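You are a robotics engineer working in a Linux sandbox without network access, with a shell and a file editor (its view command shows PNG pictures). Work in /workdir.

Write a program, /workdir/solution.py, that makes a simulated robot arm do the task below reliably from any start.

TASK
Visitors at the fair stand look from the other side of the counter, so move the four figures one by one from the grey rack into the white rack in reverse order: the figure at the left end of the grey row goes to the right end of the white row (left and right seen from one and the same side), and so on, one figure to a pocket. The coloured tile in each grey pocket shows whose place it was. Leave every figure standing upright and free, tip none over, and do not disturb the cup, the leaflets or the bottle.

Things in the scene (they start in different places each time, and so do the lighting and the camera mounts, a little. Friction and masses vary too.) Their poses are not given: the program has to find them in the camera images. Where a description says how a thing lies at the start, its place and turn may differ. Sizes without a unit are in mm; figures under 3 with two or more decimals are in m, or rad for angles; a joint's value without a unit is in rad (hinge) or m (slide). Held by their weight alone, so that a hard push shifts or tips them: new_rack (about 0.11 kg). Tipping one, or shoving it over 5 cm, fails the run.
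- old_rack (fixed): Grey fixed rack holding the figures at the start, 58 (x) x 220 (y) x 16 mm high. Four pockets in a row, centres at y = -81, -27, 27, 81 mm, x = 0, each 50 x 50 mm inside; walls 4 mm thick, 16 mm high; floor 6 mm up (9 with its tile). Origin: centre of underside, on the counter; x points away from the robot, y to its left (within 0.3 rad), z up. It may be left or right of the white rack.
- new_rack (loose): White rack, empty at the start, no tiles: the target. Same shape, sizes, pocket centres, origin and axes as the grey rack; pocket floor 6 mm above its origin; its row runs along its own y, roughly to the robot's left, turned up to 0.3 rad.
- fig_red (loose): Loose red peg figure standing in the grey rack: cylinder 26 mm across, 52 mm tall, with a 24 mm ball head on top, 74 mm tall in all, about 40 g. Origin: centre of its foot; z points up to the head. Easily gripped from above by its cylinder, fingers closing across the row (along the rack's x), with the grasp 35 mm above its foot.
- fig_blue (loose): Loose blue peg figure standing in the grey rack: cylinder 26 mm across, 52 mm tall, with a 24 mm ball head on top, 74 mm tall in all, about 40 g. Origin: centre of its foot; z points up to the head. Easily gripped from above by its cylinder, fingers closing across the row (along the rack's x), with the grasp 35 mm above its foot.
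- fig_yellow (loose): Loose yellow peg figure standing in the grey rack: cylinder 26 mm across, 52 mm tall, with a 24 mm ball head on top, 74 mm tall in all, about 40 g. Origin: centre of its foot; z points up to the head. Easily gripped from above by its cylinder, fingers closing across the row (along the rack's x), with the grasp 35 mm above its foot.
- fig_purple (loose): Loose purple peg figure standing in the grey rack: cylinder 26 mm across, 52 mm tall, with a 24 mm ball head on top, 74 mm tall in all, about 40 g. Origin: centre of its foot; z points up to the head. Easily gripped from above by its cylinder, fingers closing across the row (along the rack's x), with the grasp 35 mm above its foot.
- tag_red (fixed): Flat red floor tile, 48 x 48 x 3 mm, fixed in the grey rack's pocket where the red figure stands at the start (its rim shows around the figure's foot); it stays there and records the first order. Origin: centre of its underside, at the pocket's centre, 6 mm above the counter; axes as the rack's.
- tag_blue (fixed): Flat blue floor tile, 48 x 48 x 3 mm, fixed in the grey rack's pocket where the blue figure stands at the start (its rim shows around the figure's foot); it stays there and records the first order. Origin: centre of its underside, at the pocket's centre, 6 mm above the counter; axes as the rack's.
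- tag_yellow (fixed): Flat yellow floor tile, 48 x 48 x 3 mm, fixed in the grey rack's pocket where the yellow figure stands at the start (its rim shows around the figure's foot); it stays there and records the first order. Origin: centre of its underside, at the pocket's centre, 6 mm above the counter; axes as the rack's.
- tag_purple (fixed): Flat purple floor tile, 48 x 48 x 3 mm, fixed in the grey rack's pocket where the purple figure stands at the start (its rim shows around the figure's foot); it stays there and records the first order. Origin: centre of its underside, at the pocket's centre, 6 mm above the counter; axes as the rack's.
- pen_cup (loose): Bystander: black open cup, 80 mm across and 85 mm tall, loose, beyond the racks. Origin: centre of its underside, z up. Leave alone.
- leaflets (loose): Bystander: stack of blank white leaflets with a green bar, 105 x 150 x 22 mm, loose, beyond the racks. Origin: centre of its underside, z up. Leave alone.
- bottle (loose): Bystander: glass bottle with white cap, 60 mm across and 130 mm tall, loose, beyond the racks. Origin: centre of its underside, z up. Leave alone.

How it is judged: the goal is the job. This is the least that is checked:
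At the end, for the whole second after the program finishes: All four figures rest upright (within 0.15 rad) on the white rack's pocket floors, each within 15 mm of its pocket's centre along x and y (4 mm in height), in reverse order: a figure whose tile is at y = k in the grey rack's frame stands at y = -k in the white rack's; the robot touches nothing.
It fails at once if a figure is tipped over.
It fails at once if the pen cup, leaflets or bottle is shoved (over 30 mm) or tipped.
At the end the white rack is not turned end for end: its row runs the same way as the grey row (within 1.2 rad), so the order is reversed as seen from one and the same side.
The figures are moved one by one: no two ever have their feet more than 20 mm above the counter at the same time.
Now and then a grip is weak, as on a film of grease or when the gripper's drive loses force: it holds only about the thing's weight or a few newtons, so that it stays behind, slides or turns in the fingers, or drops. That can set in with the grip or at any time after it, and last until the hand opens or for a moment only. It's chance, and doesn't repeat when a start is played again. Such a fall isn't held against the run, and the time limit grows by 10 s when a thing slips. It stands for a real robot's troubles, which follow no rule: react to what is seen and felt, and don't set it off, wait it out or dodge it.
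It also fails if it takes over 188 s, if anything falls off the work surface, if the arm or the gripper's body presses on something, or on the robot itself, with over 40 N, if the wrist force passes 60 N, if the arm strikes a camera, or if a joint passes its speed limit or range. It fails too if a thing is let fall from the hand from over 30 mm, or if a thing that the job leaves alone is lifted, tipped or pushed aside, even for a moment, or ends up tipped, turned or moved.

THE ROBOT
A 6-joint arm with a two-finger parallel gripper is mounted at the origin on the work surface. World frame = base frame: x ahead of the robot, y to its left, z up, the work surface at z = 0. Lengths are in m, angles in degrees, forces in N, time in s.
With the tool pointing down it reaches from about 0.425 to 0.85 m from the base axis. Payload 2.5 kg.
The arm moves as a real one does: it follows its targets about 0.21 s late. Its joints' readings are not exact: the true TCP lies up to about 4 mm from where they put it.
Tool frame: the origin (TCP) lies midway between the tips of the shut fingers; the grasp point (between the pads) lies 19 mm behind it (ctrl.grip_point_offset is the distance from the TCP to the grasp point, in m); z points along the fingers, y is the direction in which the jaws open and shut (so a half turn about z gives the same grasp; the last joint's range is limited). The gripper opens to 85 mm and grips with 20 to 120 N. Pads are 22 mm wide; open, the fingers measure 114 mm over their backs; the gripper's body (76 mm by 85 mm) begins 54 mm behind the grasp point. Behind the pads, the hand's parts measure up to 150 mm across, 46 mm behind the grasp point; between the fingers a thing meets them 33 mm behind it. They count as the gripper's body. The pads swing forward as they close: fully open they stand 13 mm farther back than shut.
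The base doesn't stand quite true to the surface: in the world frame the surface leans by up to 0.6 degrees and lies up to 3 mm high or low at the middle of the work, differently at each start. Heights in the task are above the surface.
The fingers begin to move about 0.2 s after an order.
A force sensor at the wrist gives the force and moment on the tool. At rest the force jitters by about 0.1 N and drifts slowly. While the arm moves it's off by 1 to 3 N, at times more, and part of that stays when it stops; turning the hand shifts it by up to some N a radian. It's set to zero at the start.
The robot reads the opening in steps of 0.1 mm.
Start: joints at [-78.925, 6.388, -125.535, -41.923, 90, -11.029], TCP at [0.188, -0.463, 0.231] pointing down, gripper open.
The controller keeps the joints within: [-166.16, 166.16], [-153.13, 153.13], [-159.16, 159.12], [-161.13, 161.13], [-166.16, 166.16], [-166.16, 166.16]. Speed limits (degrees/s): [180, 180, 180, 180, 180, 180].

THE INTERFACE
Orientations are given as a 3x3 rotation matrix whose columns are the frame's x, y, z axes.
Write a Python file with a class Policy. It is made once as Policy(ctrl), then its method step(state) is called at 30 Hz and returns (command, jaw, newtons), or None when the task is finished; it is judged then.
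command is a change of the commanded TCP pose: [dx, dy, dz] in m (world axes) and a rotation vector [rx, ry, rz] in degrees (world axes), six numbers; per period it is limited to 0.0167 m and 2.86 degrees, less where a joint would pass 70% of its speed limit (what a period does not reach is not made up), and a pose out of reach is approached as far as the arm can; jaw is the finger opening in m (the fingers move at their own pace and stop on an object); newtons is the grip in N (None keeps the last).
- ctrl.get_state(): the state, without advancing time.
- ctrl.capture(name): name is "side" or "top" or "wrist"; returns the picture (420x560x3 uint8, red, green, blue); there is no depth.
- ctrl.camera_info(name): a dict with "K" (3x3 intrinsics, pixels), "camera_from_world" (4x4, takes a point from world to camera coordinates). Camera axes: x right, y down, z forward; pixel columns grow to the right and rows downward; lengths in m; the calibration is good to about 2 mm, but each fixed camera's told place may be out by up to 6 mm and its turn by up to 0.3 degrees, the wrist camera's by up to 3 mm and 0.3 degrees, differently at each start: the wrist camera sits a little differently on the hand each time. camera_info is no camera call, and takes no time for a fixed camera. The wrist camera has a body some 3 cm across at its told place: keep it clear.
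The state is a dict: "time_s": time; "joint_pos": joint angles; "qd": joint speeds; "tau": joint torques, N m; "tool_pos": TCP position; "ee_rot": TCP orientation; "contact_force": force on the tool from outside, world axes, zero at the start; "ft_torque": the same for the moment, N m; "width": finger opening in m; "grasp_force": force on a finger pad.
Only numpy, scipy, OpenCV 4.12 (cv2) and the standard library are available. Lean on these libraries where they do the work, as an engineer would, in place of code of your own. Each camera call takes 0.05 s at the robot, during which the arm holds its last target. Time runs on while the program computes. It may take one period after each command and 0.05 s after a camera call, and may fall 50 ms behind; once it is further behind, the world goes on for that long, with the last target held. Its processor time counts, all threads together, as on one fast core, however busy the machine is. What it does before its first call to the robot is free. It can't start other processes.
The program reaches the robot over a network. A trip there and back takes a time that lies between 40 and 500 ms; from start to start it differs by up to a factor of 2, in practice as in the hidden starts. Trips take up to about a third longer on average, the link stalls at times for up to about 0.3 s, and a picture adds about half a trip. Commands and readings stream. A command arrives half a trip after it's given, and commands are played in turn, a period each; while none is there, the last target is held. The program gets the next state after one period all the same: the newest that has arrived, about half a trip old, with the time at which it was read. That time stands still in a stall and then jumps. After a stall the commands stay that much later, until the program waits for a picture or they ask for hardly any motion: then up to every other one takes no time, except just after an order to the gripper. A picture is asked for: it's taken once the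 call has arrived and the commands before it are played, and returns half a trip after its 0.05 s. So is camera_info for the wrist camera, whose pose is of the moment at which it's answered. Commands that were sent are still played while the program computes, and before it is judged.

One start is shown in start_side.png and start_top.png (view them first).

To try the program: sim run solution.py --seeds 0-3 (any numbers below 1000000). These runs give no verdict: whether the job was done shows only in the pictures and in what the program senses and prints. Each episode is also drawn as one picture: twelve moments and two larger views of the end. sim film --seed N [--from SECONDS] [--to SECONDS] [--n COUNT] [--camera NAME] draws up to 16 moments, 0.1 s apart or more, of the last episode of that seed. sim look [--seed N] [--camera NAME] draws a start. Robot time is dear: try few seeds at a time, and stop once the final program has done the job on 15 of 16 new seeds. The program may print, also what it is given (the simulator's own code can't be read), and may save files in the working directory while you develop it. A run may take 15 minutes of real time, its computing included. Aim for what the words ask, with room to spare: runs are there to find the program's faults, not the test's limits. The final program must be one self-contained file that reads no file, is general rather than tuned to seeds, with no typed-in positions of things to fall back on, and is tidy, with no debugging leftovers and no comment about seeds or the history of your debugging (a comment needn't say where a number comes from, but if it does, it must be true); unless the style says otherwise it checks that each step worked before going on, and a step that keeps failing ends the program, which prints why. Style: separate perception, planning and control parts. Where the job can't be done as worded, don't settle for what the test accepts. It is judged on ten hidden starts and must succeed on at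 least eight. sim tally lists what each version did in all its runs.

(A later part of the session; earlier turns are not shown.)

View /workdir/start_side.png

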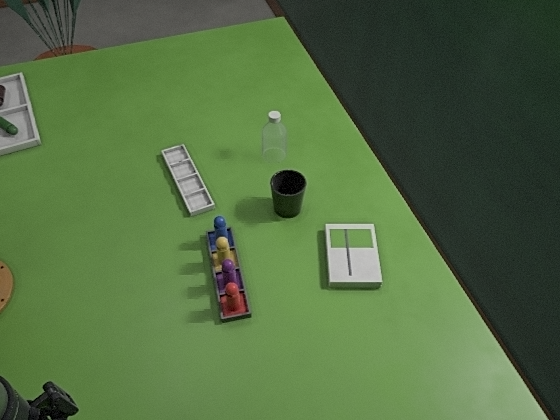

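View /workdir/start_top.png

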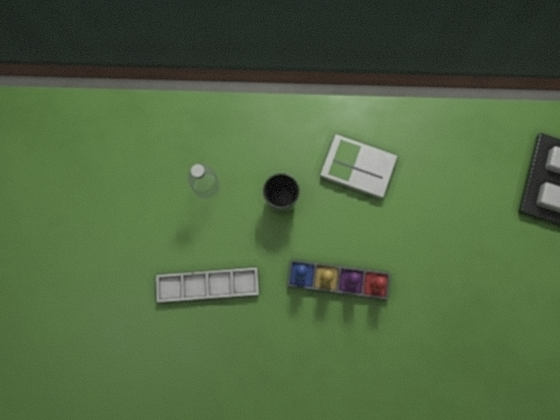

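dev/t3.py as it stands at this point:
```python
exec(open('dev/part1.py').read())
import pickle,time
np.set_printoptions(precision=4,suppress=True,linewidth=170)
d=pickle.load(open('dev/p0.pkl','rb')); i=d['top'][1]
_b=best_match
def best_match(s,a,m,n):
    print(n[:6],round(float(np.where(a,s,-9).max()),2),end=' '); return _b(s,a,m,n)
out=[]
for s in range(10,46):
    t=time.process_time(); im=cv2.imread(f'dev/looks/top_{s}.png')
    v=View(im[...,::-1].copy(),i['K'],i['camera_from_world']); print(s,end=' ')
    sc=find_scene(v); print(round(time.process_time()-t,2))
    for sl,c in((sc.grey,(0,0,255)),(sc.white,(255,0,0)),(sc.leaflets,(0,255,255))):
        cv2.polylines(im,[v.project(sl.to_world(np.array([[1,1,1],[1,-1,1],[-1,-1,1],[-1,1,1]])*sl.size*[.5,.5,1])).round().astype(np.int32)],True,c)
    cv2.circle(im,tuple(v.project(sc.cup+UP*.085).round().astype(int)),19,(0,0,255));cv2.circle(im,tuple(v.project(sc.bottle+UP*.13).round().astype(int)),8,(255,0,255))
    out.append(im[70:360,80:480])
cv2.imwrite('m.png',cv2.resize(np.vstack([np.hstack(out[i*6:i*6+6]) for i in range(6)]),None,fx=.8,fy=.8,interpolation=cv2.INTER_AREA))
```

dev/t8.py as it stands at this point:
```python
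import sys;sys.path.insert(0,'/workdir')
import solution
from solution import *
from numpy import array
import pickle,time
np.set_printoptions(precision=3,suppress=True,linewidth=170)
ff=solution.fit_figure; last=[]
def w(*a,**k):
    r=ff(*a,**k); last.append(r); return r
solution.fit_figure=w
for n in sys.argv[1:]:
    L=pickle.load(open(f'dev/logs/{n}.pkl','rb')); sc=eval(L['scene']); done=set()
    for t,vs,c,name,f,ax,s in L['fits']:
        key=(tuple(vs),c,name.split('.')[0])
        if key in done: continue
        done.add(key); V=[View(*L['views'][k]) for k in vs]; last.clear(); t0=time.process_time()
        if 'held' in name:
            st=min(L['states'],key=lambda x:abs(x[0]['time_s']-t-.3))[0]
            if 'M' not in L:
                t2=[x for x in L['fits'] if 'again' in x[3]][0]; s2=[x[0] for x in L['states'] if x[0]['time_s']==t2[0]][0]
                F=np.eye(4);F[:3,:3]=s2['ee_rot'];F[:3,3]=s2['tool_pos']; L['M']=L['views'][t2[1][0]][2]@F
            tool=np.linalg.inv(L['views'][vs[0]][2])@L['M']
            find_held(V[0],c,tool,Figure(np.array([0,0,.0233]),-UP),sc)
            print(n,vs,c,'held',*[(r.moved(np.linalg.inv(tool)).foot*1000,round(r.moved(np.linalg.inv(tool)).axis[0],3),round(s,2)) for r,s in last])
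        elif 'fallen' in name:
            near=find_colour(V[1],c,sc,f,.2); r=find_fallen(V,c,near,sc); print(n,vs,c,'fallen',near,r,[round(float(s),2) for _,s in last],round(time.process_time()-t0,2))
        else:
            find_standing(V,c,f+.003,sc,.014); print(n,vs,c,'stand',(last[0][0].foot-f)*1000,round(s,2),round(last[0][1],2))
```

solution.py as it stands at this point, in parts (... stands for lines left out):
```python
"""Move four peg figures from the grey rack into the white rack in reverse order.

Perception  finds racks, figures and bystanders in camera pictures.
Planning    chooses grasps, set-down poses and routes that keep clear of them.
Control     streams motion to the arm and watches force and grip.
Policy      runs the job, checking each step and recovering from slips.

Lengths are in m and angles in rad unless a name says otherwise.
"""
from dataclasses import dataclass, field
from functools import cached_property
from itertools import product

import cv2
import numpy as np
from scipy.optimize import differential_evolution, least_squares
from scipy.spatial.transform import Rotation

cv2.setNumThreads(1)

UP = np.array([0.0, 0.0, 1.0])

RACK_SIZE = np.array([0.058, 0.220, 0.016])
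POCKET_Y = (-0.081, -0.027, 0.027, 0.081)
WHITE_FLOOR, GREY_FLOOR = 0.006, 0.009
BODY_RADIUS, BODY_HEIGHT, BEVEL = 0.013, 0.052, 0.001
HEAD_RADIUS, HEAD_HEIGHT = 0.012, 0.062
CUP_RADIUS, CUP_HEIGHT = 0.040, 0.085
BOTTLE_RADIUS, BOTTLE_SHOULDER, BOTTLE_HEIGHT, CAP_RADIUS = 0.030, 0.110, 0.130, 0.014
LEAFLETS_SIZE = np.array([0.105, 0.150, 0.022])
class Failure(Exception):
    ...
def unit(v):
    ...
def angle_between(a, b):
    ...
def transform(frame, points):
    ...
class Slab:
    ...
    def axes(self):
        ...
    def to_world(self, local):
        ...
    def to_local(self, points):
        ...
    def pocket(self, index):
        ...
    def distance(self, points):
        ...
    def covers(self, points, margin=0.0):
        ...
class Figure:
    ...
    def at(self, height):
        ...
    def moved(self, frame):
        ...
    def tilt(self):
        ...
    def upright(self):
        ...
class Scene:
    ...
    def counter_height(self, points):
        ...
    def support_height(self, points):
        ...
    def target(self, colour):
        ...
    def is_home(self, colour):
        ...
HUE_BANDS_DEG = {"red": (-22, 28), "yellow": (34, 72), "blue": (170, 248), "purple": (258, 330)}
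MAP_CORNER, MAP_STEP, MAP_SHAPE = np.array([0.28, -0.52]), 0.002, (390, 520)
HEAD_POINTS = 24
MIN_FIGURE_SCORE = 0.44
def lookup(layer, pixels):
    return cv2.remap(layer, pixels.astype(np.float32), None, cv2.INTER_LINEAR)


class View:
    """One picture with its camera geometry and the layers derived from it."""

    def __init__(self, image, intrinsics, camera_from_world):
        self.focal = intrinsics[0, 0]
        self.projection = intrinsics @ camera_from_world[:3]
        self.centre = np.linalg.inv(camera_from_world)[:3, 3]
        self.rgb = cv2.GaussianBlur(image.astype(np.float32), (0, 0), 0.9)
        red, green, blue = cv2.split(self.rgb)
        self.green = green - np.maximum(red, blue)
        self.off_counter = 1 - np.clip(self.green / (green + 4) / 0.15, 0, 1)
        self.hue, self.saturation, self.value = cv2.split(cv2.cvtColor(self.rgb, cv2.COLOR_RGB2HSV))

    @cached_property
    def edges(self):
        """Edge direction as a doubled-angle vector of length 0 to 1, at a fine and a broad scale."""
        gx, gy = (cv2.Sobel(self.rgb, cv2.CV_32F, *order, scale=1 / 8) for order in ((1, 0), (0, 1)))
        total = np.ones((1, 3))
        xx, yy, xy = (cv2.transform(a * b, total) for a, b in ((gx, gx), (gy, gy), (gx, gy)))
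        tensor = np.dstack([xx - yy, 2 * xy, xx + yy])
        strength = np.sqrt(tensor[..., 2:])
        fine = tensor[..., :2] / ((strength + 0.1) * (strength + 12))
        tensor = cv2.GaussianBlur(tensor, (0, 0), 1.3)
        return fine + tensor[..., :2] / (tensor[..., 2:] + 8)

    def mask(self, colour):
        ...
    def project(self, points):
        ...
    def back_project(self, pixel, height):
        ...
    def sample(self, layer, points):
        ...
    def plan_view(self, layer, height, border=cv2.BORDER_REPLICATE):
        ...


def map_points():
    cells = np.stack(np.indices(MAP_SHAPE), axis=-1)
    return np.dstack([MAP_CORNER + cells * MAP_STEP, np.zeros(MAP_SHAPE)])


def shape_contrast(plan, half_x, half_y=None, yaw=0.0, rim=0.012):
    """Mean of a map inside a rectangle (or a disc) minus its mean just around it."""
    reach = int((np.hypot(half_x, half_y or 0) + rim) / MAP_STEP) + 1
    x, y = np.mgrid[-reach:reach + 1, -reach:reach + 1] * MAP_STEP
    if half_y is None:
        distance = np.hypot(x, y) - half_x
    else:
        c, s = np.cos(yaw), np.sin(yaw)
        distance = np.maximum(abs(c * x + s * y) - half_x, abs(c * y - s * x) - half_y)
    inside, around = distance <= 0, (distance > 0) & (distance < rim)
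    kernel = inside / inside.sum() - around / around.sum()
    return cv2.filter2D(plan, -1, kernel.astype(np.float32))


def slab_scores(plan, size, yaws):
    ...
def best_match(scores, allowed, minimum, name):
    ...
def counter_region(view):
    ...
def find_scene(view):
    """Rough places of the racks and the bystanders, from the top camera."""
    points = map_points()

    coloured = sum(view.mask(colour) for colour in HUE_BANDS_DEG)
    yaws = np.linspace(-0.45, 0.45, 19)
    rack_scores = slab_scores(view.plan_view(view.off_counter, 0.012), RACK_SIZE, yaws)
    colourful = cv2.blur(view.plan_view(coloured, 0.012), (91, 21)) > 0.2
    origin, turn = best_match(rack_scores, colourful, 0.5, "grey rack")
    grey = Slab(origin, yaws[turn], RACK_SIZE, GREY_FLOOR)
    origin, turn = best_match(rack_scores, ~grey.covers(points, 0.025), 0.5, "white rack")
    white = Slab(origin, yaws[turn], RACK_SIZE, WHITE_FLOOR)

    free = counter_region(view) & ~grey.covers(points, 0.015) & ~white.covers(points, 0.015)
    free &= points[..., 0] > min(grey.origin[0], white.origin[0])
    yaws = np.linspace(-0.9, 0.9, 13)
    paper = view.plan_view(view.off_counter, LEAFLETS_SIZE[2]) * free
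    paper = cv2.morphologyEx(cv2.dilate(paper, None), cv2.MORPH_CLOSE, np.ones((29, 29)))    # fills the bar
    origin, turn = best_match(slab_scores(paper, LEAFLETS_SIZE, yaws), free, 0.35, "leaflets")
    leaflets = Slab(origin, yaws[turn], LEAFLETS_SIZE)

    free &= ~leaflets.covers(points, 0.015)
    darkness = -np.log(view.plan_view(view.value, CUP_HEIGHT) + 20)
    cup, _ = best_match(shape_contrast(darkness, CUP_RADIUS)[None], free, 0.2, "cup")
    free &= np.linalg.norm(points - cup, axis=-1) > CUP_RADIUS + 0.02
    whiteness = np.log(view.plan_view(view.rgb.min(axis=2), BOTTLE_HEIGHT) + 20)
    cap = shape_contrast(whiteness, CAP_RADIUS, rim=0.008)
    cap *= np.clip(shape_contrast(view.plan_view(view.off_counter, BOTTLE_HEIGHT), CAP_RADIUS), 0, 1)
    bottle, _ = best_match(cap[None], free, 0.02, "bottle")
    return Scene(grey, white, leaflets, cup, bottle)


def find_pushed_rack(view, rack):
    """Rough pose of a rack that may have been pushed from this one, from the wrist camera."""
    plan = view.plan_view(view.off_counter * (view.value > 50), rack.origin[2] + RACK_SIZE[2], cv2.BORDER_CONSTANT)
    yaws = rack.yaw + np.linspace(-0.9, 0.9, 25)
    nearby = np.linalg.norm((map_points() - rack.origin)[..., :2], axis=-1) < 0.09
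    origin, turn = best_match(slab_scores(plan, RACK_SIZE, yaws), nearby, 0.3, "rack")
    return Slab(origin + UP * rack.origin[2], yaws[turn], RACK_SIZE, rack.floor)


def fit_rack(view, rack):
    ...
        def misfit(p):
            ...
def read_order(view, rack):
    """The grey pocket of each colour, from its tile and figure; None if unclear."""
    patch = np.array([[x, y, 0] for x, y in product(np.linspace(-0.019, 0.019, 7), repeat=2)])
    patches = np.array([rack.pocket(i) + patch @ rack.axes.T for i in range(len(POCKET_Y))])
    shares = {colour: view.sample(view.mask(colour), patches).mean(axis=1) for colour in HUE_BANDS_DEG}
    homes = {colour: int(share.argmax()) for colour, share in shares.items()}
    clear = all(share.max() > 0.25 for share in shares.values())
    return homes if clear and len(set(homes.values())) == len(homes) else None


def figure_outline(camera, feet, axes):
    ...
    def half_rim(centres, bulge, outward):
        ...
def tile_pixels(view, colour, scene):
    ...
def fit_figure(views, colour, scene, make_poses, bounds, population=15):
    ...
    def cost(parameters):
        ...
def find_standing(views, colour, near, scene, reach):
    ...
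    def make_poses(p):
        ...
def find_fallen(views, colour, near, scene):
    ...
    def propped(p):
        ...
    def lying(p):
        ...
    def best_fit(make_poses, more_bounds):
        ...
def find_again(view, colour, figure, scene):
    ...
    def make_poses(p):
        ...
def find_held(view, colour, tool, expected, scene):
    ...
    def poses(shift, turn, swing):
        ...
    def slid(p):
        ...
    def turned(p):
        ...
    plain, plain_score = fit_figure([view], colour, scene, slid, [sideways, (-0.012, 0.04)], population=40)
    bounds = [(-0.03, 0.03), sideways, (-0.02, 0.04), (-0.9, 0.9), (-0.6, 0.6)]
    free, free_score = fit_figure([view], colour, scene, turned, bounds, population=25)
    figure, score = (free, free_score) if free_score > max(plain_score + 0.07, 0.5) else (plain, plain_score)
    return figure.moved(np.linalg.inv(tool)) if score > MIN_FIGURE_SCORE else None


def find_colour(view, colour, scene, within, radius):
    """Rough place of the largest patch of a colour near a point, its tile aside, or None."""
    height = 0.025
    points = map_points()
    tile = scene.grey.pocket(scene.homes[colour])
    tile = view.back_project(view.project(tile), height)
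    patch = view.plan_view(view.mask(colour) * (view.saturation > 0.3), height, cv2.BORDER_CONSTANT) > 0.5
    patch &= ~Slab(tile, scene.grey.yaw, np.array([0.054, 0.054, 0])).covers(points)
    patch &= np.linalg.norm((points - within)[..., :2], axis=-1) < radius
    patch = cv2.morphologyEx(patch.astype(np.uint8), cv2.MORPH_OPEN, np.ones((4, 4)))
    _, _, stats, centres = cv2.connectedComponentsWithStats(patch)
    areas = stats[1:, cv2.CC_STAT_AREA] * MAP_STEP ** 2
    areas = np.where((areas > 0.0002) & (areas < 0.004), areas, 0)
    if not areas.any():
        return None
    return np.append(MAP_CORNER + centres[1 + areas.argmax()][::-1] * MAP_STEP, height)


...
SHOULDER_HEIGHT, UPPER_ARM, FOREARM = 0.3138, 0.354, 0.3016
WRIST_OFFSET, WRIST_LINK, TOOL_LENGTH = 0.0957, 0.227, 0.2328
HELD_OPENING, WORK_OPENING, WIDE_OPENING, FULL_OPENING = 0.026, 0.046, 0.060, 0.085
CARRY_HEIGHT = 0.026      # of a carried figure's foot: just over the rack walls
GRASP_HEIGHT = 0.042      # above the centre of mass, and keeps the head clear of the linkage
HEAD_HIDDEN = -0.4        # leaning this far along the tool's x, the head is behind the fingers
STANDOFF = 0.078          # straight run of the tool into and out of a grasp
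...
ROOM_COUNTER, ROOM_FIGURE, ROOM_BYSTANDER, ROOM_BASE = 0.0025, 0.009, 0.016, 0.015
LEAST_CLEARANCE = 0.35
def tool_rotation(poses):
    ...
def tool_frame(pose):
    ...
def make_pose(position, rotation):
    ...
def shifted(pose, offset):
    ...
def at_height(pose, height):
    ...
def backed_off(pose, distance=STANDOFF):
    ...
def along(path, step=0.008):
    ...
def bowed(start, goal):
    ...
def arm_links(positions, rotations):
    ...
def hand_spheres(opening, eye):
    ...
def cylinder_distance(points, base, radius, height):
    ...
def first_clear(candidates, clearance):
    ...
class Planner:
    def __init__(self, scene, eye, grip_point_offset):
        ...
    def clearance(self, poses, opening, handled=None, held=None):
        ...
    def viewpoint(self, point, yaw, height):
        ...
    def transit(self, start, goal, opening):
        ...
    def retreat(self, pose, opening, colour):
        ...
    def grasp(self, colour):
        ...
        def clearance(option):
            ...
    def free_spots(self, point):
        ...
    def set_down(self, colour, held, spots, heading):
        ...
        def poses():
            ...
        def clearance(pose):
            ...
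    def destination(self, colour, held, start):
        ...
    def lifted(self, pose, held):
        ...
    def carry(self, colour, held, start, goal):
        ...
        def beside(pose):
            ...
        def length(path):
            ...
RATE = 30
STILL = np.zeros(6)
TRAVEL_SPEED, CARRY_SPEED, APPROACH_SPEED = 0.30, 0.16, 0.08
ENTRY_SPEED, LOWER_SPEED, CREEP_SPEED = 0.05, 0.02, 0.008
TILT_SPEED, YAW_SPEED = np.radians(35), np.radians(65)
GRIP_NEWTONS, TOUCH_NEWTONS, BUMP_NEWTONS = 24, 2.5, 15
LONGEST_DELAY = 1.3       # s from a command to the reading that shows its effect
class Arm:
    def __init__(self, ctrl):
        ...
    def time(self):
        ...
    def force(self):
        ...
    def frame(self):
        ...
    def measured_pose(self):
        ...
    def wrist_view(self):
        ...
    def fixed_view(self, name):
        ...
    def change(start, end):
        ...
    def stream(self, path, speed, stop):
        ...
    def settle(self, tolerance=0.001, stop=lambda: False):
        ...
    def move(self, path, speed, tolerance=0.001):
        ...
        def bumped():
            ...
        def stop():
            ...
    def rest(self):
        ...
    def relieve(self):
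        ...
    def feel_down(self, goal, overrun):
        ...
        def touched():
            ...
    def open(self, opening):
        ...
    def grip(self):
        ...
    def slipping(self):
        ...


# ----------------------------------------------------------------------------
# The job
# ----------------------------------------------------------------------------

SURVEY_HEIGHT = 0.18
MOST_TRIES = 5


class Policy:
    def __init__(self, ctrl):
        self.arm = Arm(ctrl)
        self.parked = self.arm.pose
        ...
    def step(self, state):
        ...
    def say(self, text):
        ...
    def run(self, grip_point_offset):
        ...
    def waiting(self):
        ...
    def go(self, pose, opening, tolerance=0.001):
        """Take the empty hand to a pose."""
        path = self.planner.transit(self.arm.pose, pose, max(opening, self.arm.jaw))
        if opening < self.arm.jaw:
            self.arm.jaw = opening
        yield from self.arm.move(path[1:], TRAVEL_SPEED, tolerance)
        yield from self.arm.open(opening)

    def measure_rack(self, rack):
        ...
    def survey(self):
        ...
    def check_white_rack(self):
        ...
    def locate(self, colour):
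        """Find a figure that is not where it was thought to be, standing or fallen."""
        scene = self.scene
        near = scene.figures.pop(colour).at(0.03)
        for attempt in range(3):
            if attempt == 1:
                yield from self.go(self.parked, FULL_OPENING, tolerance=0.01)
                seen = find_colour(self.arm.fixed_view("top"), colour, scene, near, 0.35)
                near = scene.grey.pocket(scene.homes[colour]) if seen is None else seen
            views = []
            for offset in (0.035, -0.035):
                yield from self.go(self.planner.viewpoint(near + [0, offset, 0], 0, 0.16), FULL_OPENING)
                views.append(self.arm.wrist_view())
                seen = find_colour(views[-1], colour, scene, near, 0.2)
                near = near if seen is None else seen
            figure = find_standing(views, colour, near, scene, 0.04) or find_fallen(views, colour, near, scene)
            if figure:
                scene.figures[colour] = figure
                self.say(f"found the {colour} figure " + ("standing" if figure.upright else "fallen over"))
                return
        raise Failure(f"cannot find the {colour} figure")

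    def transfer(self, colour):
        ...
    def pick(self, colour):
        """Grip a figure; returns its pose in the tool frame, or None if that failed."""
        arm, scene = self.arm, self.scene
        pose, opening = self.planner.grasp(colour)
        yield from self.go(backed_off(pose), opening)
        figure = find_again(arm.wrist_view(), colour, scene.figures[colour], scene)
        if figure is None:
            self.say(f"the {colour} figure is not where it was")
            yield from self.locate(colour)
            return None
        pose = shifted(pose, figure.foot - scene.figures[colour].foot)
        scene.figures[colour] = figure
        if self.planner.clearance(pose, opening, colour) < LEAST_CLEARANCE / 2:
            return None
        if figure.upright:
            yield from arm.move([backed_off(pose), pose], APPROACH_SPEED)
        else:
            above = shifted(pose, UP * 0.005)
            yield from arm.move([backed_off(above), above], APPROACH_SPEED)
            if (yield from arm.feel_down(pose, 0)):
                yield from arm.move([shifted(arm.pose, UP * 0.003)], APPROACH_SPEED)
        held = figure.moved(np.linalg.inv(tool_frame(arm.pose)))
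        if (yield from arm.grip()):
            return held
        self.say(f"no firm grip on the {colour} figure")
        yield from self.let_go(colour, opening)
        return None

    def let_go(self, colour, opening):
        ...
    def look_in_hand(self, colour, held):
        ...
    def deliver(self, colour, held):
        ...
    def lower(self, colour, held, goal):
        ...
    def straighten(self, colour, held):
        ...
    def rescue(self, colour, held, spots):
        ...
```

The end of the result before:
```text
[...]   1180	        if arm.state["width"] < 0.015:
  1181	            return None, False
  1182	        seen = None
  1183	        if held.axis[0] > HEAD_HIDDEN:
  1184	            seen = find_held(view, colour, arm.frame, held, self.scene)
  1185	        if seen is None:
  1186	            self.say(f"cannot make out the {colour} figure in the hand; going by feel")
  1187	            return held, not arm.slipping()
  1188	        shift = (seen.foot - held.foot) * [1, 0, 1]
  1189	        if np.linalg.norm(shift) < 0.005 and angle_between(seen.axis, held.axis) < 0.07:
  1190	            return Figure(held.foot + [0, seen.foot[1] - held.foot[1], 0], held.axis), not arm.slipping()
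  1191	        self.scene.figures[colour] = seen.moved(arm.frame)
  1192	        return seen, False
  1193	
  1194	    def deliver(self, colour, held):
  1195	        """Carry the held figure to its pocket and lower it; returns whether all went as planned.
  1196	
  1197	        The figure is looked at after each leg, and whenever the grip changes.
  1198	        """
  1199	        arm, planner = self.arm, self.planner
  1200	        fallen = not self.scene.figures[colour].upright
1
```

```bash
cd /workdir; python3 - <<'E'
s=open('solution.py').read()
def R(a,b):
    global s
    assert s.count(a)==1,(a,s.count(a)); s=s.replace(a,b)
a=s.index("    points = map_points()\n\n    coloured"); b=s.index("    free &= points[..., 0] > min")
s=s[:a]+'''    points, free = map_points(), counter_region(view)

    yaws = np.linspace(-0.45, 0.45, 19)
    scores = slab_scores(view.plan_view(view.off_counter, 0.012), RACK_SIZE, yaws)
    racks = []
    for _ in range(2):
        origin, turn = best_match(scores, free, 0.35, "two racks")
        racks.append(Slab(origin, yaws[turn], RACK_SIZE))
        free &= ~racks[-1].covers(points, 0.015)
    coloured = view.plan_view(view.mask("red") + view.mask("blue") + view.mask("purple"), 0.012)
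    white, grey = sorted(racks, key=lambda rack: coloured[rack.covers(points)].mean())
    white.floor, grey.floor = WHITE_FLOOR, GREY_FLOOR

'''+s[b:]
R("        self.focal = intrinsics[0, 0]\n","")
R('''    shares = {colour: view.sample(view.mask(colour), patches).mean(axis=1) for colour in HUE_BANDS_DEG}
    homes = {colour: int(share.argmax()) for colour, share in shares.items()}
    clear = all(share.max() > 0.25 for share in shares.values())
    return homes if clear and len(set(homes.values())) == len(homes) else None
''','''    shares = np.array([view.sample(view.mask(colour), patches).mean(axis=1) for colour in HUE_BANDS_DEG])
    colours, pockets = linear_sum_assignment(shares, maximize=True)
    return dict(zip(HUE_BANDS_DEG, pockets)) if shares[colours, pockets].min() > 0.15 else None
''')
R("differential_evolution, least_squares","differential_evolution, least_squares, linear_sum_assignment")
R('''def find_colour(view, colour, scene, within, radius):
    """Rough place of the largest patch of a colour near a point, its tile aside, or None."""''','''def find_colour(view, colour, scene, region):
    """Rough place of the largest patch of a colour in a region of the map, its tile aside, or None."""''')
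R("    patch &= np.linalg.norm((points - within)[..., :2], axis=-1) < radius\n","    patch &= region\n")
R("    nearby = np.linalg.norm((map_points() - rack.origin)[..., :2], axis=-1) < 0.09\n","")
R("RACK_SIZE, yaws), nearby, 0.3","RACK_SIZE, yaws), map_disc(rack.origin, 0.09), 0.3")
R("    free &= np.linalg.norm(points - cup, axis=-1) > CUP_RADIUS + 0.02\n","    free &= ~map_disc(cup, CUP_RADIUS + 0.02)\n")
R("def shape_contrast",'''def map_disc(centre, radius):
    return np.linalg.norm((map_points() - centre)[..., :2], axis=-1) < radius


def shape_contrast''')
R('''                seen = find_colour(self.arm.fixed_view("top"), colour, scene, near, 0.35)
''','''                top = self.arm.fixed_view("top")
                seen = find_colour(top, colour, scene, counter_region(top))
''')
R("colour, scene, near, 0.2)","colour, scene, map_disc(near, 0.2))")
R('''        path = self.planner.transit(self.arm.pose, pose, max(opening, self.arm.jaw))
        if opening < self.arm.jaw:
            self.arm.jaw = opening
''','''        self.arm.jaw = min(opening, self.arm.jaw)
        path = self.planner.transit(self.arm.pose, pose, self.arm.jaw)
''')
R("MOST_TRIES = 5","MOST_TRIES = 6")
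R('''LEAST_CLEARANCE / 2:
            return None''','''LEAST_CLEARANCE / 2:
            self.say(f"the {colour} figure has shifted; planning the grasp again")
            return None''')
R('''    def edges(self):
        """Edge direction as a doubled-angle vector of length 0 to 1, at a fine and a broad scale."""''','''    def edges(self):
        """Edge direction as a doubled-angle vector: a fine and a broad scale summed, each at most 1 long."""''')
R("Lengths are in m and angles in rad unless a name says otherwise.","Lengths are in m and angles in rad, except that the robot's interface uses degrees.")
open('solution.py','w').write(s)
E
sed -i 's/find_colour(V\[1\],c,sc,f,.2)/find_colour(V[1],c,sc,map_disc(f,.2))/' dev/t8.py
for s in $(seq 46 145); do p=$(sim look --seed $s --camera top | cut -d' ' -f2); mv $p dev/looks/top_$s.png; done
cat > dev/t3.py <<'E'
import sys;sys.path.insert(0,'/workdir')
import solution
from solution import *
import pickle
d=pickle.load(open('dev/p0.pkl','rb')); i=d['top'][1]
_b=solution.best_match; S=[]
def bm(s,a,m,n):
    S[-1].append(round(float(np.where(a,s,-9).max()),2)); return _b(s,a,m,n)
solution.best_match=bm
out=[]
for s in range(46,146):
    im=cv2.imread(f'dev/looks/top_{s}.png'); S.append([])
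    v=View(im[...,::-1].copy(),i['K'],i['camera_from_world'])
    try: sc=find_scene(v)
    except Failure as f: print(s,f,S.pop()); out.append(im[60:360,70:490]//2); continue
    for sl,c in((sc.grey,(0,0,255)),(sc.white,(255,0,0)),(sc.leaflets,(0,255,255))):
        cv2.polylines(im,[v.project(sl.to_world(np.array([[1,1,1],[1,-1,1],[-1,-1,1],[-1,1,1]])*sl.size*[.5,.5,1])).round().astype(np.int32)],True,c,2)
    cv2.circle(im,tuple(v.project(sc.cup+UP*.085).round().astype(int)),19,(0,0,255),2);cv2.circle(im,tuple(v.project(sc.bottle+UP*.13).round().astype(int)),9,(255,0,255),2)
    out.append(cv2.putText(im[60:360,70:490].copy(),str(s),(5,30),0,1,(255,255,255),2))
S=np.array(S); print(np.sort(S,0)[:4], S.argmin(0)+46)
cv2.imwrite('m.png',cv2.resize(np.vstack([np.hstack(out[i*10:i*10+10]) for i in range(10)]),None,fx=.52,fy=.52,interpolation=cv2.INTER_AREA))
E
python3 dev/t3.py
```

View /workdir/m.png

```text
[[0.82 0.61 0.42 0.39 0.17]
 [0.83 0.63 0.46 0.47 0.18]
 [0.84 0.64 0.51 0.48 0.19]
 [0.85 0.66 0.53 0.48 0.2 ]] [ 78 118  50 134  74]
```

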